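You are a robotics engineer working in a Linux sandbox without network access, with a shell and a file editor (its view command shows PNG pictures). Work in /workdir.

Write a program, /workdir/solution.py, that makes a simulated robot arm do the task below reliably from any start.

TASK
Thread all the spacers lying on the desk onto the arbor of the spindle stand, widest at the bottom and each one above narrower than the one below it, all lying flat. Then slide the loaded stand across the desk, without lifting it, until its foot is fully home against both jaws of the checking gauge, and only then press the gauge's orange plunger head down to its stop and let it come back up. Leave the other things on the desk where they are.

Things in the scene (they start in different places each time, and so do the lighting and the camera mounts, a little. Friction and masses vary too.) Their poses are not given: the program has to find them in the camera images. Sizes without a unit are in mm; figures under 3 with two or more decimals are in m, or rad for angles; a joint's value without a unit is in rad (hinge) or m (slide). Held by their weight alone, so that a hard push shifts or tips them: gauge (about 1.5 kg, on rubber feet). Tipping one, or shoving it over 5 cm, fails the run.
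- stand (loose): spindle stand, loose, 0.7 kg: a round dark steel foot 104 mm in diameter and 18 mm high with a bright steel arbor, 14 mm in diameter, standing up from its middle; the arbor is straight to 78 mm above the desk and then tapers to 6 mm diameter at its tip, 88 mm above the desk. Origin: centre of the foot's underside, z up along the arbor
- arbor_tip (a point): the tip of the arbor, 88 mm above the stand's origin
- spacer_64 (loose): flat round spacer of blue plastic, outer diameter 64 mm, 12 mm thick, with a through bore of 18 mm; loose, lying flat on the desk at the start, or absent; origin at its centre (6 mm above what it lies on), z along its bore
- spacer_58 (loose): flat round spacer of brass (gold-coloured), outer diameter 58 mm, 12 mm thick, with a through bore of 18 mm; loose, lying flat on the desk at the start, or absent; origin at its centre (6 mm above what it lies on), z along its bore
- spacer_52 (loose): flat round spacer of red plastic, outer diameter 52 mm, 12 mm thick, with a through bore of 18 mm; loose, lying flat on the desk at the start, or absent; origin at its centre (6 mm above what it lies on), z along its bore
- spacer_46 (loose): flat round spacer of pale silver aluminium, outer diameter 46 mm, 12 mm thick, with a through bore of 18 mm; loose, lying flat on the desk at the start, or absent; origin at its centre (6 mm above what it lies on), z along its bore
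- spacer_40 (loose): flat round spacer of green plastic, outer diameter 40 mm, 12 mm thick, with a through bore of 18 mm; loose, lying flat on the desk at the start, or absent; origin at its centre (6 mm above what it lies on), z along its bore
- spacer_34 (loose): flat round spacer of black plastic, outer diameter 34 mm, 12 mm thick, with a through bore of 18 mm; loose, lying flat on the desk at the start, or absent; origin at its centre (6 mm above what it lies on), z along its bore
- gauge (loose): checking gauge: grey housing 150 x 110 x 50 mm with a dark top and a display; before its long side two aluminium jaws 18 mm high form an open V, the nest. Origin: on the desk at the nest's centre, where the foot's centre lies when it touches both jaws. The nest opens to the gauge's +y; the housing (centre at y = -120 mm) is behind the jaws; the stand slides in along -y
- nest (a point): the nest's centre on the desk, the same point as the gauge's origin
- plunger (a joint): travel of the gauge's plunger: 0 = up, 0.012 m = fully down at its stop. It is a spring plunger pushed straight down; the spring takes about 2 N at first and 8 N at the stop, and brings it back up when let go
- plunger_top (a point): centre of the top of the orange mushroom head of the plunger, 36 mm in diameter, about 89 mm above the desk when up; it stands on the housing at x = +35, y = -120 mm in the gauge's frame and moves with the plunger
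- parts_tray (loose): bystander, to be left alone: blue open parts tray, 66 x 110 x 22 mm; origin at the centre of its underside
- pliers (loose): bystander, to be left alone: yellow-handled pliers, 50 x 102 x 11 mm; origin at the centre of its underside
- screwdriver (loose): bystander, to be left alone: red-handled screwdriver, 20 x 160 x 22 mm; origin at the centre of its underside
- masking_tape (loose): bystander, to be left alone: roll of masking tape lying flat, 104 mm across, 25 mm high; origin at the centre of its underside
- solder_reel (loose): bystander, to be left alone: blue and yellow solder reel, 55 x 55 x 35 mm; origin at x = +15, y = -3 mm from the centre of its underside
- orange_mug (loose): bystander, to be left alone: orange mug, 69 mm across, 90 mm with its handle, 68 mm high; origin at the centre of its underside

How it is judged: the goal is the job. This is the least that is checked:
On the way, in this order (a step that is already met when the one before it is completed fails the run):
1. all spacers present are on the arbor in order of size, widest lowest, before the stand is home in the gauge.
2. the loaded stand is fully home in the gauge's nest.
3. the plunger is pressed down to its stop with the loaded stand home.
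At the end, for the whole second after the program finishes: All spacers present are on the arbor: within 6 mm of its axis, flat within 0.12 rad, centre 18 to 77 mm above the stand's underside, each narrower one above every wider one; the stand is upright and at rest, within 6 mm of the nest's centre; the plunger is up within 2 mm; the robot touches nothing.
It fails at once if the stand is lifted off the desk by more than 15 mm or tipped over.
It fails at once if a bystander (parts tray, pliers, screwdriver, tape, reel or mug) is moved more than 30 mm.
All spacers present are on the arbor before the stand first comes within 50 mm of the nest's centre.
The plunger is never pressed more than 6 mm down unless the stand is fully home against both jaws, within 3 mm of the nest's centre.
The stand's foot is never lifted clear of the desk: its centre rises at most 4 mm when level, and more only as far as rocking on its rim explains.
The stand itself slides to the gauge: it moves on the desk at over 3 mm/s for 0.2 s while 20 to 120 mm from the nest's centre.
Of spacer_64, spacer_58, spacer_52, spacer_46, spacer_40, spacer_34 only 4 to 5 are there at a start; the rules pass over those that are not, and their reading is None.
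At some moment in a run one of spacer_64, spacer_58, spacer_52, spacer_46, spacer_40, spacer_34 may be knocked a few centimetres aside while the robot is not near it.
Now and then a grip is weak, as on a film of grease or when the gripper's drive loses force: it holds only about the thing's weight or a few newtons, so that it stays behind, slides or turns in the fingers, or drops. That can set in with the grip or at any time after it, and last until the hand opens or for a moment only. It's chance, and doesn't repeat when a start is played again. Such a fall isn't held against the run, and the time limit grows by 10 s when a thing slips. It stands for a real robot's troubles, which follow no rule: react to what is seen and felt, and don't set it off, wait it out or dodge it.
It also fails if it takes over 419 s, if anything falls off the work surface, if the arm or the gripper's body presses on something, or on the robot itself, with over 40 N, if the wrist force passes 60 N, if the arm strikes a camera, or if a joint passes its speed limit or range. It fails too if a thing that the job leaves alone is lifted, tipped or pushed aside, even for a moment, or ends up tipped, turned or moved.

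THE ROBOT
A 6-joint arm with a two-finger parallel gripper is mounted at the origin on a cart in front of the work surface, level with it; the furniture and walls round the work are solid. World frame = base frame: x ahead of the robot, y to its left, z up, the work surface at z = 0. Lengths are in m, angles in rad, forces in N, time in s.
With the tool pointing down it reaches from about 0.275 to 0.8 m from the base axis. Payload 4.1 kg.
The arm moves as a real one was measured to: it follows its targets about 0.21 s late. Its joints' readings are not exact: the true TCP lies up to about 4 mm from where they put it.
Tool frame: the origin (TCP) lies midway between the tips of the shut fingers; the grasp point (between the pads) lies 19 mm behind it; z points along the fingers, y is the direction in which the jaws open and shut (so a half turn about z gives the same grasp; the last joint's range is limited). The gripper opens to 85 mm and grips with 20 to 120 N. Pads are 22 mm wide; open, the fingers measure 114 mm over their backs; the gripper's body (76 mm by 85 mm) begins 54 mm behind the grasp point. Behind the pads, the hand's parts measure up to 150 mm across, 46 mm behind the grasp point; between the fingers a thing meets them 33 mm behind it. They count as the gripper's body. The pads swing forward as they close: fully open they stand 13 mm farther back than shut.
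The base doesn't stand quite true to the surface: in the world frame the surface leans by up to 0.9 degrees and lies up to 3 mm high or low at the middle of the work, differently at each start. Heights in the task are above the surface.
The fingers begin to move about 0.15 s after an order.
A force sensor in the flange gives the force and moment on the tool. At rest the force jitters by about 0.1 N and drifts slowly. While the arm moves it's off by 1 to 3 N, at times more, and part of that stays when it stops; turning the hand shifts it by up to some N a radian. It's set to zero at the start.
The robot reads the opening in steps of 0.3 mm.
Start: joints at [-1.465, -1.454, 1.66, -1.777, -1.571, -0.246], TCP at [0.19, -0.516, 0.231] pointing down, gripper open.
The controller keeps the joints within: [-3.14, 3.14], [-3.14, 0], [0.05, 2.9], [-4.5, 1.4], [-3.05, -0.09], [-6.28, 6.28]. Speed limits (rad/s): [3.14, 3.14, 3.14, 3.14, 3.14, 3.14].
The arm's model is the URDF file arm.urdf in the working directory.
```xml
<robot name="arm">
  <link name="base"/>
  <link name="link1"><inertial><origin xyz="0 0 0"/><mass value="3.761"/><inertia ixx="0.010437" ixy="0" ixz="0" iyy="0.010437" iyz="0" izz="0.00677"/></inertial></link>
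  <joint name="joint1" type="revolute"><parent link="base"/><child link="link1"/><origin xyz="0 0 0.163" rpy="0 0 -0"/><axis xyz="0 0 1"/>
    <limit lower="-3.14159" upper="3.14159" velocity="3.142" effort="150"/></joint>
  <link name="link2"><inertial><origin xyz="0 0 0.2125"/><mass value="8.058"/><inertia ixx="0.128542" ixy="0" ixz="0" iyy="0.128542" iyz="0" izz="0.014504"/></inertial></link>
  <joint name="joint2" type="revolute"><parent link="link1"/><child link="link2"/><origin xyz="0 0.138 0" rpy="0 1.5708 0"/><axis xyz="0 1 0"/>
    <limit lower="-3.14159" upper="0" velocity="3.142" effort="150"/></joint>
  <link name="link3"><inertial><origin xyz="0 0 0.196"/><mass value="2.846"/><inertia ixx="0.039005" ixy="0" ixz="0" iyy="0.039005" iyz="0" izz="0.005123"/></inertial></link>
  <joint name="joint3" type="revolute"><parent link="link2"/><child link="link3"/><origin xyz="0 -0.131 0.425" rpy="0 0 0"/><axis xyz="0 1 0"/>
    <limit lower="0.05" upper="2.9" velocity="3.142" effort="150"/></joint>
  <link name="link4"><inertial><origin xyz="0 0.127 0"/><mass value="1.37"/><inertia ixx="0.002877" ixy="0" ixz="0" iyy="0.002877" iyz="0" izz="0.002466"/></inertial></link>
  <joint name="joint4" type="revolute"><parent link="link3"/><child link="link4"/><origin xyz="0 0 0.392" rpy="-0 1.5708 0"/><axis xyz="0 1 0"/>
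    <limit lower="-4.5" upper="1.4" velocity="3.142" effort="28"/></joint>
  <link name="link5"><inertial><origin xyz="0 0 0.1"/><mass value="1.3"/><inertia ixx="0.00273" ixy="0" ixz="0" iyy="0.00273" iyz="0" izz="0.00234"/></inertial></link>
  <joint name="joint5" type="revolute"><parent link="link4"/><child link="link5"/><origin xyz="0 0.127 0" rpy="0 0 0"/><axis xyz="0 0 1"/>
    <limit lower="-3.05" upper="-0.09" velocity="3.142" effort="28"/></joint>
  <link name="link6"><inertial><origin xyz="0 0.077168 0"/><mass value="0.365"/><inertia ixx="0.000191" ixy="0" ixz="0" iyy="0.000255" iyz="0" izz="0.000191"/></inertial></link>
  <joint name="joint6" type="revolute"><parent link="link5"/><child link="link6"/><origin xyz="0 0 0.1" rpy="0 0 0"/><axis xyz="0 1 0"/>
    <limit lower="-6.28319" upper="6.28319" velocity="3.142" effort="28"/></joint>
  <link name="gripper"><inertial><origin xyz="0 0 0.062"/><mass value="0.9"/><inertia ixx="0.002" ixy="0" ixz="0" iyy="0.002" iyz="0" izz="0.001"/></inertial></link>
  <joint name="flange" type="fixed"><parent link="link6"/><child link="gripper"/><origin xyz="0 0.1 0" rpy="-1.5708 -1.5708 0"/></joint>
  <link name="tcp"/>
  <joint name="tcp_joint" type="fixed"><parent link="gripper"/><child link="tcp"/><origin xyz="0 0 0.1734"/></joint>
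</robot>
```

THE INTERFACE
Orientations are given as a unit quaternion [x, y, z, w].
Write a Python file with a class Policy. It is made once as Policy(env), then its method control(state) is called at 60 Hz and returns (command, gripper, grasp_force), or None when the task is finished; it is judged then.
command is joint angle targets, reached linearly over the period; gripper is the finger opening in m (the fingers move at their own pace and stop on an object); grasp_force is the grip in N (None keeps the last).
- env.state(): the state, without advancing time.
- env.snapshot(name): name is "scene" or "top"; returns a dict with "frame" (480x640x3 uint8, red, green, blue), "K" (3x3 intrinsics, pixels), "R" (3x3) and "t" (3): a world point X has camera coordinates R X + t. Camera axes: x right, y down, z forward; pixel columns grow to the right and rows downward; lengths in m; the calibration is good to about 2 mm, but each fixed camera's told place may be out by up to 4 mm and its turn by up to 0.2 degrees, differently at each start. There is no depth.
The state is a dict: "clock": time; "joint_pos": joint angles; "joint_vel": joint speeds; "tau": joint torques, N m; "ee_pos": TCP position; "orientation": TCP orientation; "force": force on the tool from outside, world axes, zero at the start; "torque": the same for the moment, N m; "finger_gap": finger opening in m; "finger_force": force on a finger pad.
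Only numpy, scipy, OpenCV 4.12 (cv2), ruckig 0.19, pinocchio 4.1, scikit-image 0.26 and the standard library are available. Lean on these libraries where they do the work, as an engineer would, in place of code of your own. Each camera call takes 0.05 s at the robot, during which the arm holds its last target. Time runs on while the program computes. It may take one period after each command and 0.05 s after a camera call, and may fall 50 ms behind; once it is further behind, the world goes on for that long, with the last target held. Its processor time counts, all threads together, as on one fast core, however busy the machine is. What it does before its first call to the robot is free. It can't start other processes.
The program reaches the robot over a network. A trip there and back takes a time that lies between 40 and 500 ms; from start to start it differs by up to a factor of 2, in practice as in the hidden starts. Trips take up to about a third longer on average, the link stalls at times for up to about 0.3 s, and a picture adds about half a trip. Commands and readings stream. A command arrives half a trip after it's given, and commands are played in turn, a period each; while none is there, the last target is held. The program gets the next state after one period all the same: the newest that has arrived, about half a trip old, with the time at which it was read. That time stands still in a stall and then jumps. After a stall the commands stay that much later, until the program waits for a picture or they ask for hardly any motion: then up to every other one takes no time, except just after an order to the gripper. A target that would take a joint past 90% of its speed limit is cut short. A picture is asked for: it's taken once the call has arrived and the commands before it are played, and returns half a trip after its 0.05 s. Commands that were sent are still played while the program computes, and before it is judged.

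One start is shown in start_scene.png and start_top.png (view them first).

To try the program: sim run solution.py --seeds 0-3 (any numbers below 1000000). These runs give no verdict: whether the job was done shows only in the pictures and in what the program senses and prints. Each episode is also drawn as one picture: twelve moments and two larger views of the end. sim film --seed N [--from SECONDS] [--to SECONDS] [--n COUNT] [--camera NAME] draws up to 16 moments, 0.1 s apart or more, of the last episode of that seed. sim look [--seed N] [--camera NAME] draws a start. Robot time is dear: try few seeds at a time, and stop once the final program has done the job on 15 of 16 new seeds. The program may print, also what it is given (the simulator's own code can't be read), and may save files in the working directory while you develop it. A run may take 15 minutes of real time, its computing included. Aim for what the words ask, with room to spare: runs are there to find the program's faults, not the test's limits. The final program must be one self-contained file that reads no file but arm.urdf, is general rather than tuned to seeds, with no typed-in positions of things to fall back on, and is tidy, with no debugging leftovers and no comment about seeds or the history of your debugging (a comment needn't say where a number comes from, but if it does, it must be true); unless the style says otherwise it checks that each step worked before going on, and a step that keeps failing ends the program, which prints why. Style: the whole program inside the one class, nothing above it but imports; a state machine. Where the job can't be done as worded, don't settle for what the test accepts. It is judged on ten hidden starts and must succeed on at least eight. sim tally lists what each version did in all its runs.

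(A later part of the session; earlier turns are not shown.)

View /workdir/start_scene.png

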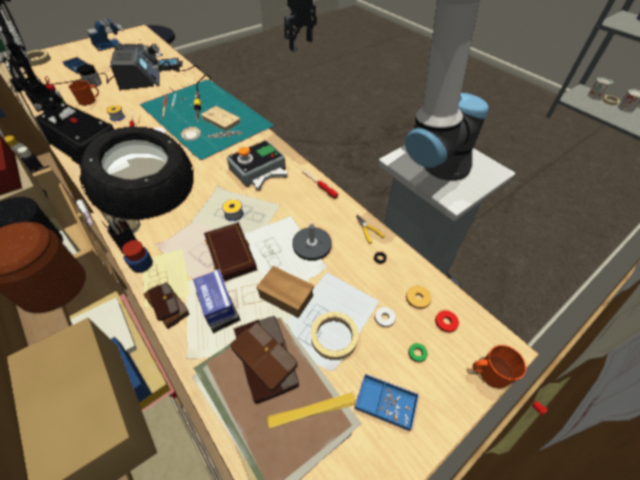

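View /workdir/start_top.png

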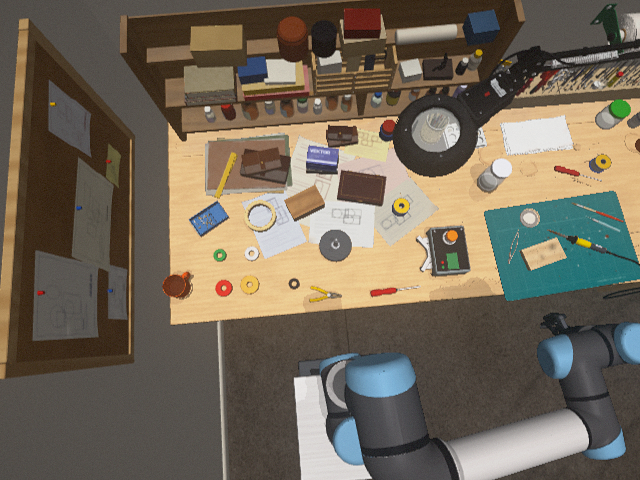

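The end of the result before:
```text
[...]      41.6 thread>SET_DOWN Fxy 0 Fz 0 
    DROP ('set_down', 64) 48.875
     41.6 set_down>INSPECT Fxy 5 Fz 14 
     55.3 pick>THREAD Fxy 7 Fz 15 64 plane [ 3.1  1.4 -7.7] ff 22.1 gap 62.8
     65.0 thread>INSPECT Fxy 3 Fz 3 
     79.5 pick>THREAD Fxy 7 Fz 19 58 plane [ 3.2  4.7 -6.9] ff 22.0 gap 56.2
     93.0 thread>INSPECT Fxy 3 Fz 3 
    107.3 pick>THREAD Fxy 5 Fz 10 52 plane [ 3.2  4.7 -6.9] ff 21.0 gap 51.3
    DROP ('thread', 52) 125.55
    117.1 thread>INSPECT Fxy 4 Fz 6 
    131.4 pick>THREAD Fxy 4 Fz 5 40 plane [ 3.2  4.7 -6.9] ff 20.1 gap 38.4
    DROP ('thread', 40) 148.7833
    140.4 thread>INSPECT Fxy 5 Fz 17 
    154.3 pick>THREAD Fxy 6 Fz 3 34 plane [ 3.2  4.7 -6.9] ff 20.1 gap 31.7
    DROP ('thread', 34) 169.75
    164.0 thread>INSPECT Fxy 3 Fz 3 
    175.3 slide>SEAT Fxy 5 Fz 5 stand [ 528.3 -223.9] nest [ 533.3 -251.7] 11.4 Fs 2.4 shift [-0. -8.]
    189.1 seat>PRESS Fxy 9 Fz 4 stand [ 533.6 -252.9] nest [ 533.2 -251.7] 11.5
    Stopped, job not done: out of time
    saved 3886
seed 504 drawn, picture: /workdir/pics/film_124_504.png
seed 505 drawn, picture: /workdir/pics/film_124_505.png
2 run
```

```bash
cd /workdir; awk 'length>118' solution.py | wc -l; md5sum solution.py; sim run solution.py --seeds 600-607 2>&1 | cut -c1-170
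```

```text
0
c3a2958a0032e1c1b275ec1a0e6cc5b9  solution.py
seed 600: ran (201.03 s, 3.16 s of it while the program computed)
  peaks (forces smoothed over 0.04 s; joint_speed as a share of its limit): {'wrist_N': 19.28, 'joint_speed': 0.61}
  printed:
    86 s: spacer 46 is neither on the desk nor on the arbor; trying again.
    Done at 199 s: threaded [64, 58, 46, 34], stand home, plunger pressed.
seed 601: ran (199.96 s, 2.48 s of it while the program computed)
  peaks (forces smoothed over 0.04 s; joint_speed as a share of its limit): {'wrist_N': 17.82, 'joint_speed': 0.61}
  printed:
    Done at 198 s: threaded [64, 58, 46, 34], stand home, plunger pressed.
seed 602: ran (212.25 s, 2.96 s of it while the program computed)
  peaks (forces smoothed over 0.04 s; joint_speed as a share of its limit): {'wrist_N': 23.25, 'joint_speed': 0.61}
  printed:
    95 s: the fingers got no firm hold of spacer 40; trying again.
    Done at 211 s: threaded [64, 58, 40, 34], stand home, plunger pressed.
seed 603: ran (235.79 s, 2.02 s of it while the program computed)
  peaks (forces smoothed over 0.04 s; joint_speed as a share of its limit): {'wrist_N': 27.05, 'joint_speed': 0.61}
  printed:
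    Done at 234 s: threaded [58, 52, 46, 40, 34], stand home, plunger pressed.
seed 604: ran (212.54 s, 2.14 s of it while the program computed)
  peaks (forces smoothed over 0.04 s; joint_speed as a share of its limit): {'wrist_N': 20.79, 'joint_speed': 0.59}
  printed:
    Done at 211 s: threaded [64, 58, 52, 46, 40], stand home, plunger pressed.
seed 605: ran (193.5 s, 3.2 s of it while the program computed)
  peaks (forces smoothed over 0.04 s; joint_speed as a share of its limit): {'wrist_N': 21.14, 'joint_speed': 0.61}
  printed:
    91 s: the fingers got no firm hold of spacer 40; trying again.
    Done at 192 s: threaded [52, 46, 40, 34], stand home, plunger pressed.
seed 606: ran (221.19 s, 2.08 s of it while the program computed)
  peaks (forces smoothed over 0.04 s; joint_speed as a share of its limit): {'wrist_N': 20.28, 'joint_speed': 0.61}
  printed:
    Done at 220 s: threaded [64, 58, 52, 46, 40], stand home, plunger pressed.
seed 607: ran (205.32 s, 2.11 s of it while the program computed)
  peaks (forces smoothed over 0.04 s; joint_speed as a share of its limit): {'wrist_N': 24.74, 'joint_speed': 0.61}
  printed:
    Done at 204 s: threaded [64, 58, 52, 46, 34], stand home, plunger pressed.
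seed 600 drawn, picture: /workdir/pics/film_132_600.png
seed 601 drawn, picture: /workdir/pics/film_132_601.png
seed 602 drawn, picture: /workdir/pics/film_132_602.png
seed 603 drawn, picture: /workdir/pics/film_132_603.png
seed 604 drawn, picture: /workdir/pics/film_132_604.png
seed 605 drawn, picture: /workdir/pics/film_132_605.png
seed 606 drawn, picture: /workdir/pics/film_132_606.png
seed 607 drawn, picture: /workdir/pics/film_132_607.png
8 run
```

View /workdir/pics/film_132_600.png

```bash
cd /workdir; sim run solution.py --seeds 608-615 2>&1 | cut -c1-170
```

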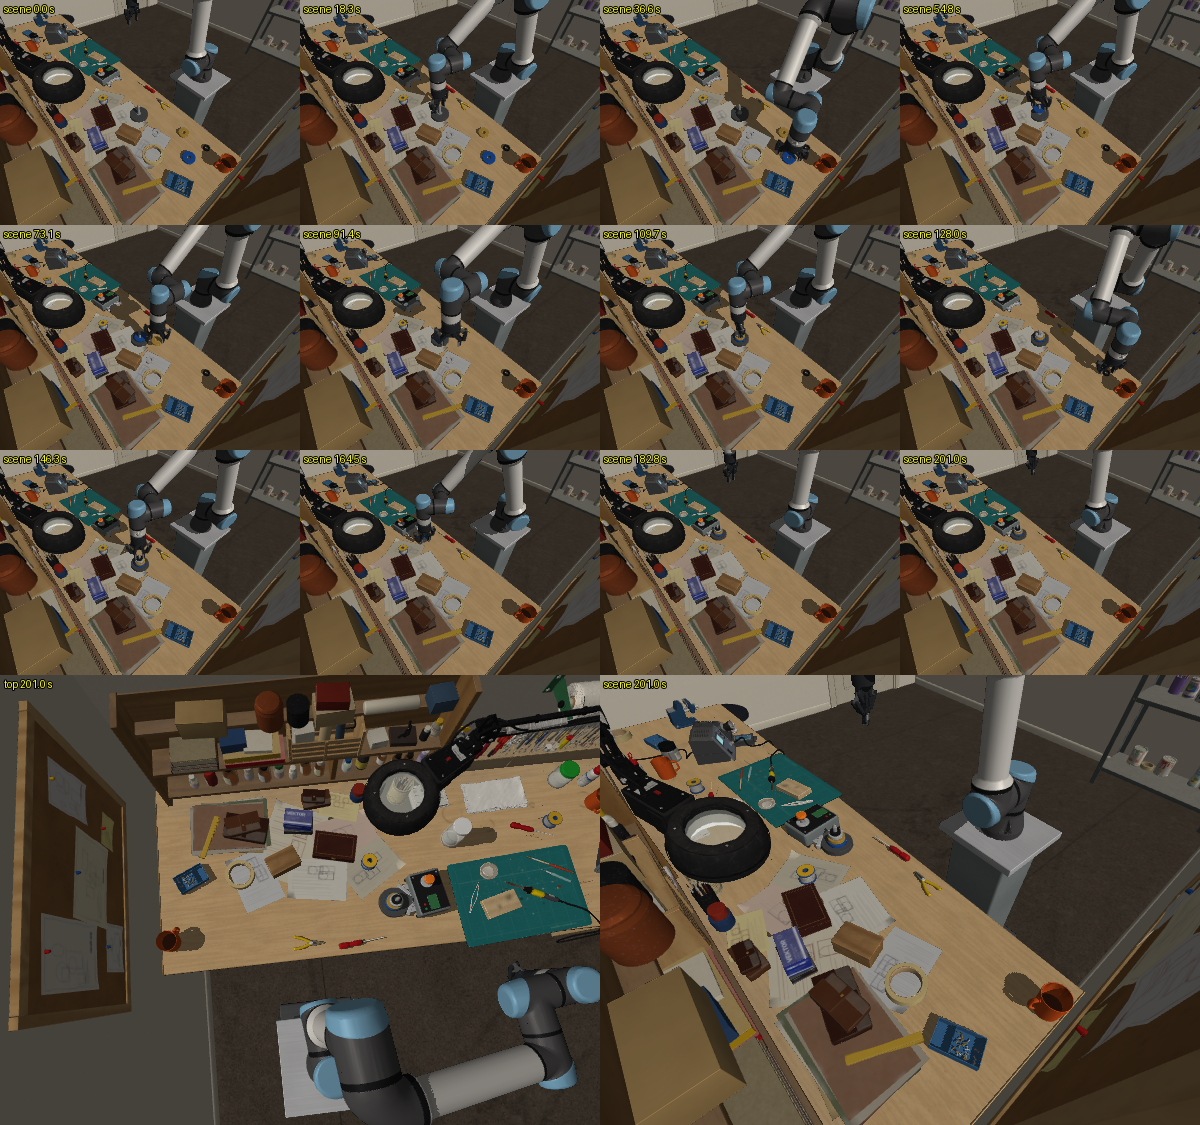

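```text
seed 608: ran (211.08 s, 2.14 s of it while the program computed)
  peaks (forces smoothed over 0.04 s; joint_speed as a share of its limit): {'wrist_N': 43.11, 'joint_speed': 0.61}
  printed:
    Done at 210 s: threaded [64, 52, 46, 40, 34], stand home, plunger pressed.
seed 609: ran (208.24 s, 2.16 s of it while the program computed)
  peaks (forces smoothed over 0.04 s; joint_speed as a share of its limit): {'wrist_N': 17.97, 'joint_speed': 0.61}
  printed:
    Done at 207 s: threaded [64, 58, 46, 40, 34], stand home, plunger pressed.
seed 610: ran (232.33 s, 2.67 s of it while the program computed)
  peaks (forces smoothed over 0.04 s; joint_speed as a share of its limit): {'wrist_N': 24.23, 'joint_speed': 0.61}
  printed:
    Done at 231 s: threaded [64, 46, 40, 34], stand home, plunger pressed.
seed 611: ran (227.83 s, 2.97 s of it while the program computed)
  peaks (forces smoothed over 0.04 s; joint_speed as a share of its limit): {'wrist_N': 20.75, 'joint_speed': 0.61}
  printed:
    146 s: the fingers got no firm hold of spacer 34; trying again.
    Done at 226 s: threaded [52, 46, 40, 34], stand home, plunger pressed.
seed 612: ran (250.81 s, 2.16 s of it while the program computed)
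  peaks (forces smoothed over 0.04 s; joint_speed as a share of its limit): {'wrist_N': 21.33, 'joint_speed': 0.61}
  printed:
    166 s: the fingers got no firm hold of spacer 34; trying again.
    Done at 249 s: threaded [58, 52, 46, 40, 34], stand home, plunger pressed.
seed 613: ran (235.87 s, 2.13 s of it while the program computed)
  peaks (forces smoothed over 0.04 s; joint_speed as a share of its limit): {'wrist_N': 19.97, 'joint_speed': 0.61}
  printed:
    Done at 234 s: threaded [58, 52, 46, 40, 34], stand home, plunger pressed.
seed 614: ran (222.69 s, 3.02 s of it while the program computed)
  peaks (forces smoothed over 0.04 s; joint_speed as a share of its limit): {'wrist_N': 19.74, 'joint_speed': 0.61}
  printed:
    73 s: the fingers got no firm hold of spacer 52; trying again.
    Done at 221 s: threaded [58, 52, 40, 34], stand home, plunger pressed.
seed 615: ran (236.5 s, 2.87 s of it while the program computed)
  peaks (forces smoothed over 0.04 s; joint_speed as a share of its limit): {'wrist_N': 20.77, 'joint_speed': 0.6}
  printed:
    103 s: the grip on spacer 40 went weak; trying again.
    Done at 235 s: threaded [58, 46, 40, 34], stand home, plunger pressed.
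seed 608 drawn, picture: /workdir/pics/film_140_608.png
seed 609 drawn, picture: /workdir/pics/film_140_609.png
seed 610 drawn, picture: /workdir/pics/film_140_610.png
seed 611 drawn, picture: /workdir/pics/film_140_611.png
seed 612 drawn, picture: /workdir/pics/film_140_612.png
seed 613 drawn, picture: /workdir/pics/film_140_613.png
seed 614 drawn, picture: /workdir/pics/film_140_614.png
seed 615 drawn, picture: /workdir/pics/film_140_615.png
8 run
```

```bash
cd /workdir; python3 - <<'E'
import cv2,numpy as np,glob
ims=[];z=[]
for s in range(600,616):
    im=cv2.imread(sorted(glob.glob(f'pics/film_*_{s}.png'))[-1])
    t=im[675:,:600]; c=cv2.resize(t[135:315,130:500],None,fx=2,fy=2,interpolation=cv2.INTER_CUBIC)
    cv2.putText(c,str(s),(5,25),0,.9,(0,255,255),2); ims.append(c)
    c=cv2.resize(im[675:,600:][110:215,170:290],None,fx=3,fy=3,interpolation=cv2.INTER_CUBIC)
    cv2.putText(c,str(s),(5,25),0,.9,(0,255,255),2); z.append(c)
for k in (0,1):
    cv2.imwrite(f'dev/end{k}.png',np.vstack([np.hstack(ims[8*k+2*i:8*k+2*i+2]) for i in range(4)]))
cv2.imwrite('dev/endz.png',np.vstack([np.hstack(z[4*i:4*i+4]) for i in range(4)]))
E
sim tally | tail -40 | cut -c1-260; md5sum solution.py
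```

View /workdir/dev/end0.png

View /workdir/dev/end1.png

View /workdir/dev/endz.png

```text
versions 1-8: 22 runs
version 9, dev/t.py: 2 runs, on seeds 5-6; peak wrist force 36 N, highest fall 44 mm, largest shift of a thing to be left alone 3 mm
version 10, solution.py: 4 runs, on seeds 100-103; peak wrist force 20 N, highest fall 13 mm, largest shift of a thing to be left alone 0 mm
version 11, dev/t.py: 1 runs, on seeds 100; peak wrist force 18 N, highest fall 10 mm, largest shift of a thing to be left alone 0 mm
version 12, dev/t.py: 2 runs, on seeds 100,207; peak wrist force 22 N, highest fall 18 mm, largest shift of a thing to be left alone 0 mm
version 13, solution.py: 8 runs, on seeds 200-207; peak wrist force 24 N, highest fall 18 mm, largest shift of a thing to be left alone 0 mm
version 14, dev/t1.py: 1 runs, on seeds 206; peak wrist force 0 N, highest fall 0 mm, largest shift of a thing to be left alone 0 mm
version 15, dev/t2.py: 1 runs, on seeds 201; peak wrist force 17 N, highest fall 0 mm, largest shift of a thing to be left alone 0 mm
version 16, dev/cap.py: 72 runs, on seeds 300-339,400-431; peak wrist force 0 N, highest fall 0 mm, largest shift of a thing to be left alone 0 mm
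version 17, solution.py: 8 runs, on seeds 500-507; peak wrist force 46 N, highest fall 17 mm, largest shift of a thing to be left alone 0 mm
version 18, dev/t.py: 1 runs, on seeds 504; peak wrist force 61 N, highest fall 14 mm, largest shift of a thing to be left alone 0 mm
version 19, dev/t.py: 2 runs, on seeds 504-505; peak wrist force 18 N, highest fall 14 mm, largest shift of a thing to be left alone 0 mm
version 20, solution.py as it stands: 16 runs, on seeds 600-615; peak wrist force 43 N, highest fall 18 mm, largest shift of a thing to be left alone 0 mm
c3a2958a0032e1c1b275ec1a0e6cc5b9  solution.py
```

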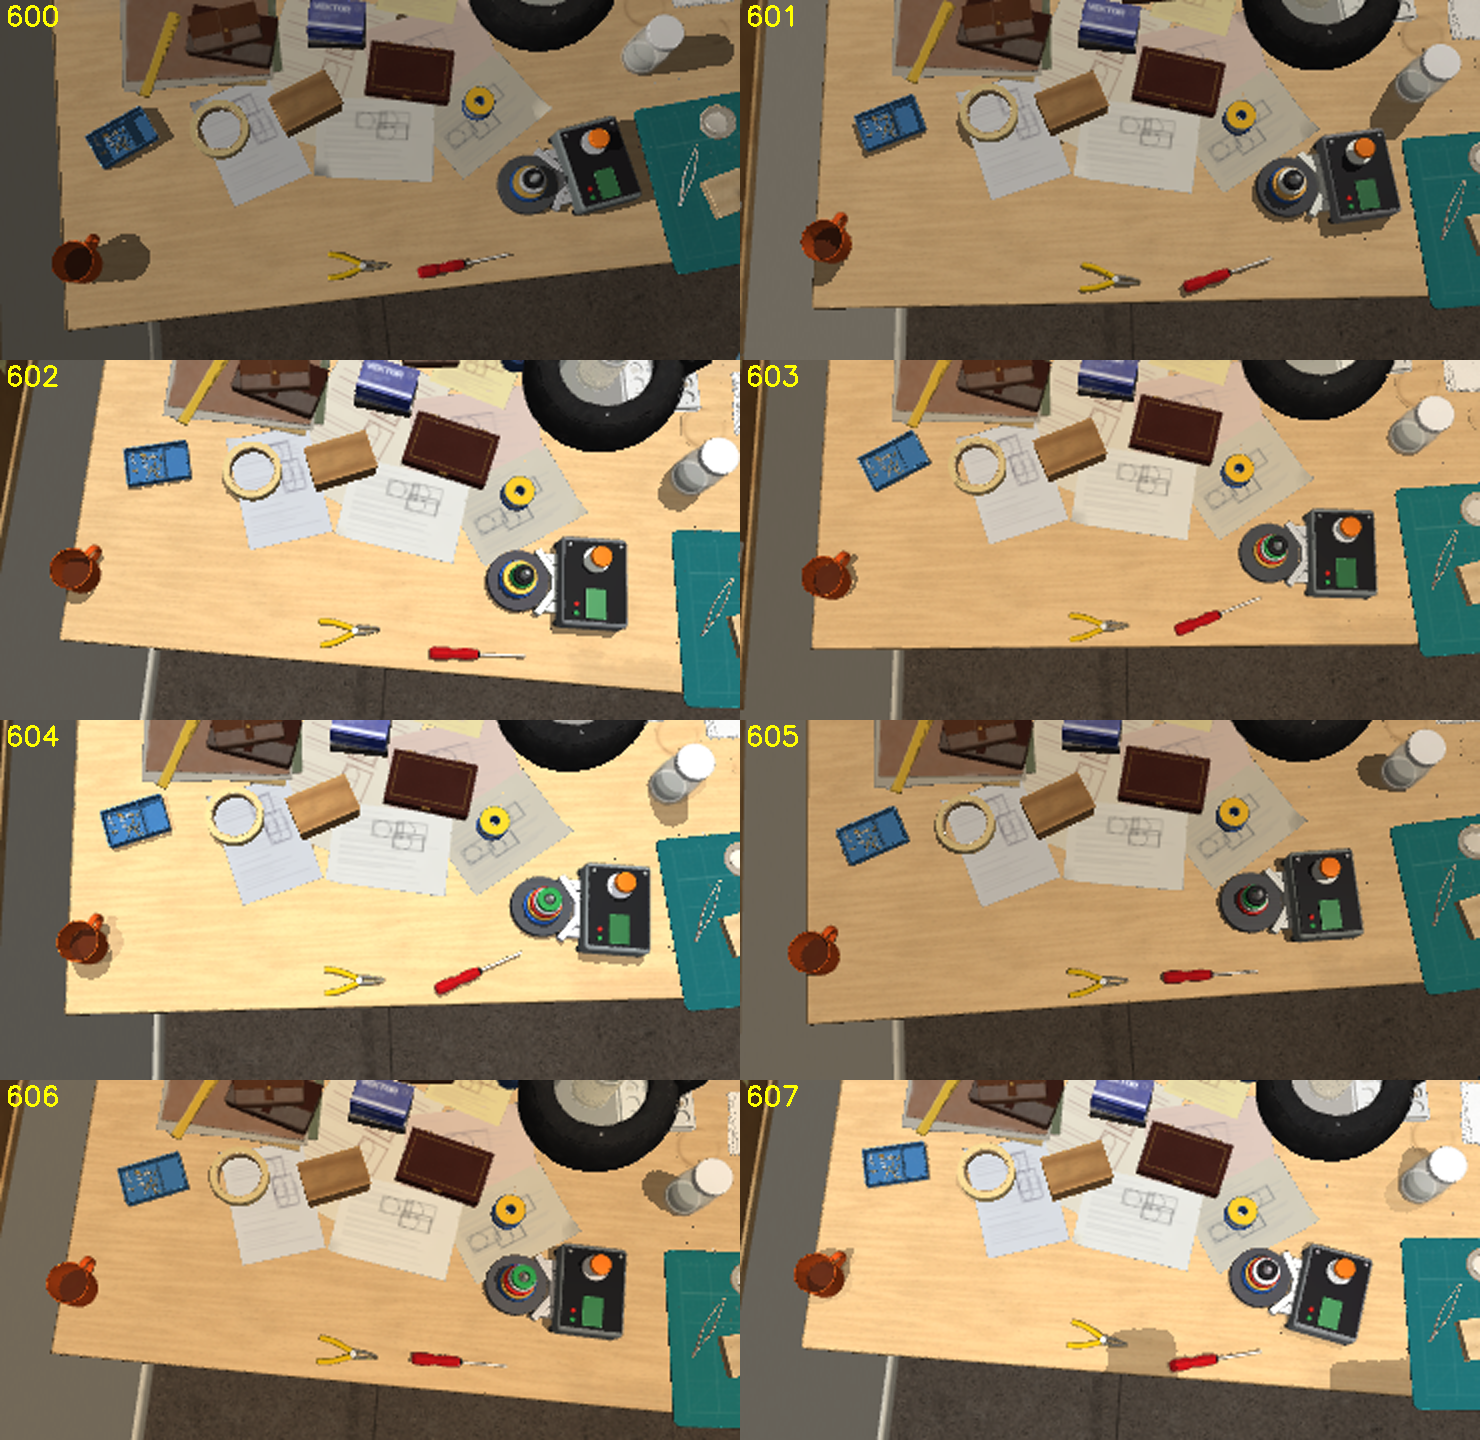

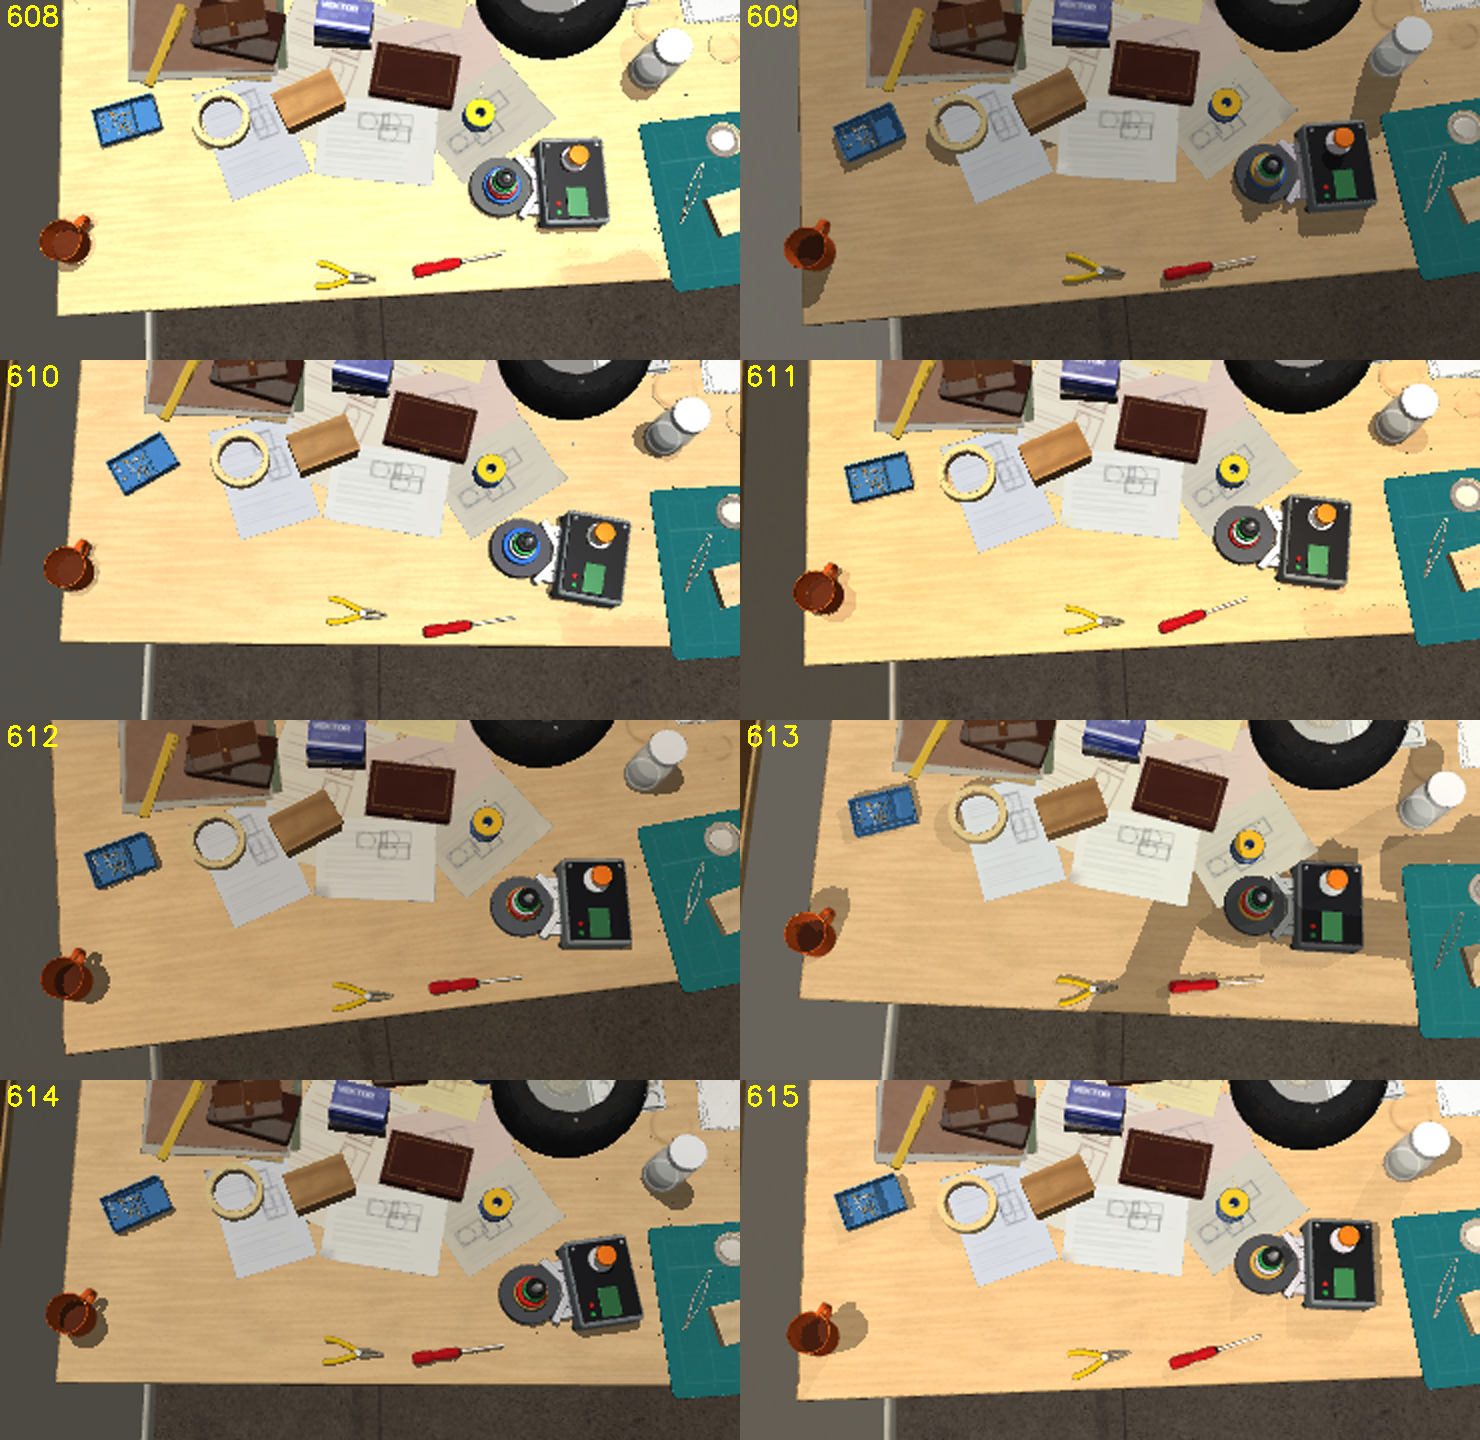

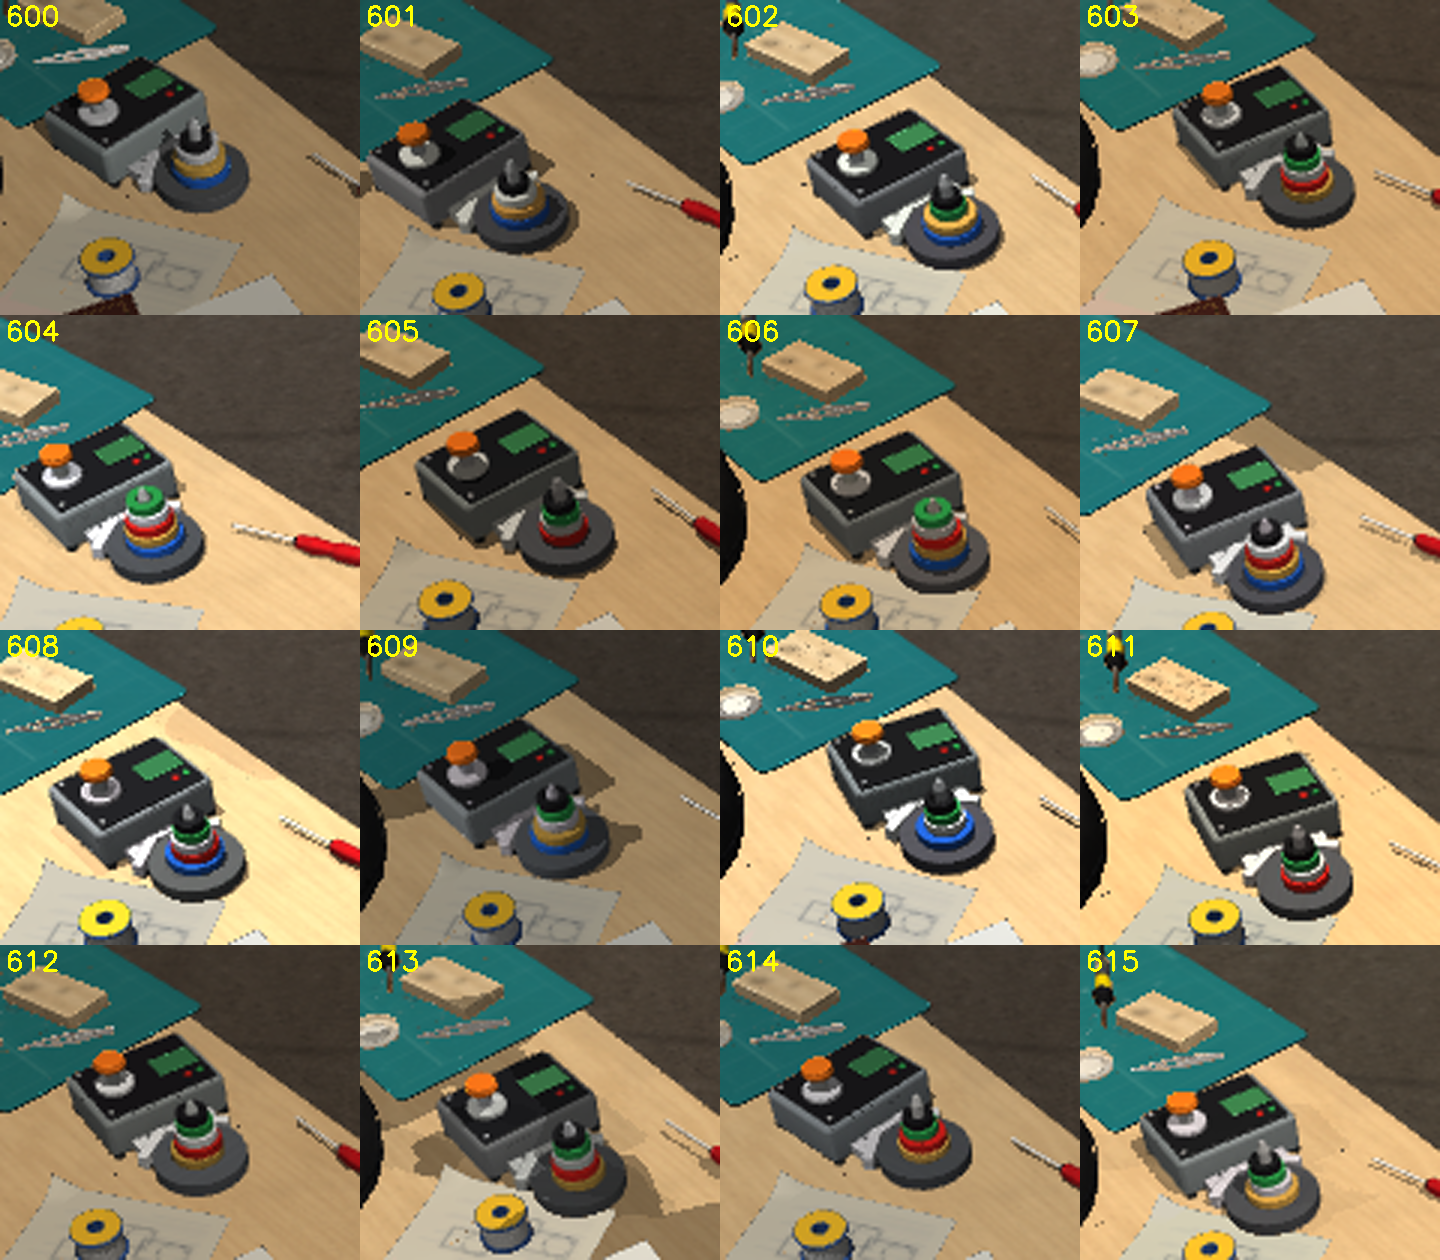

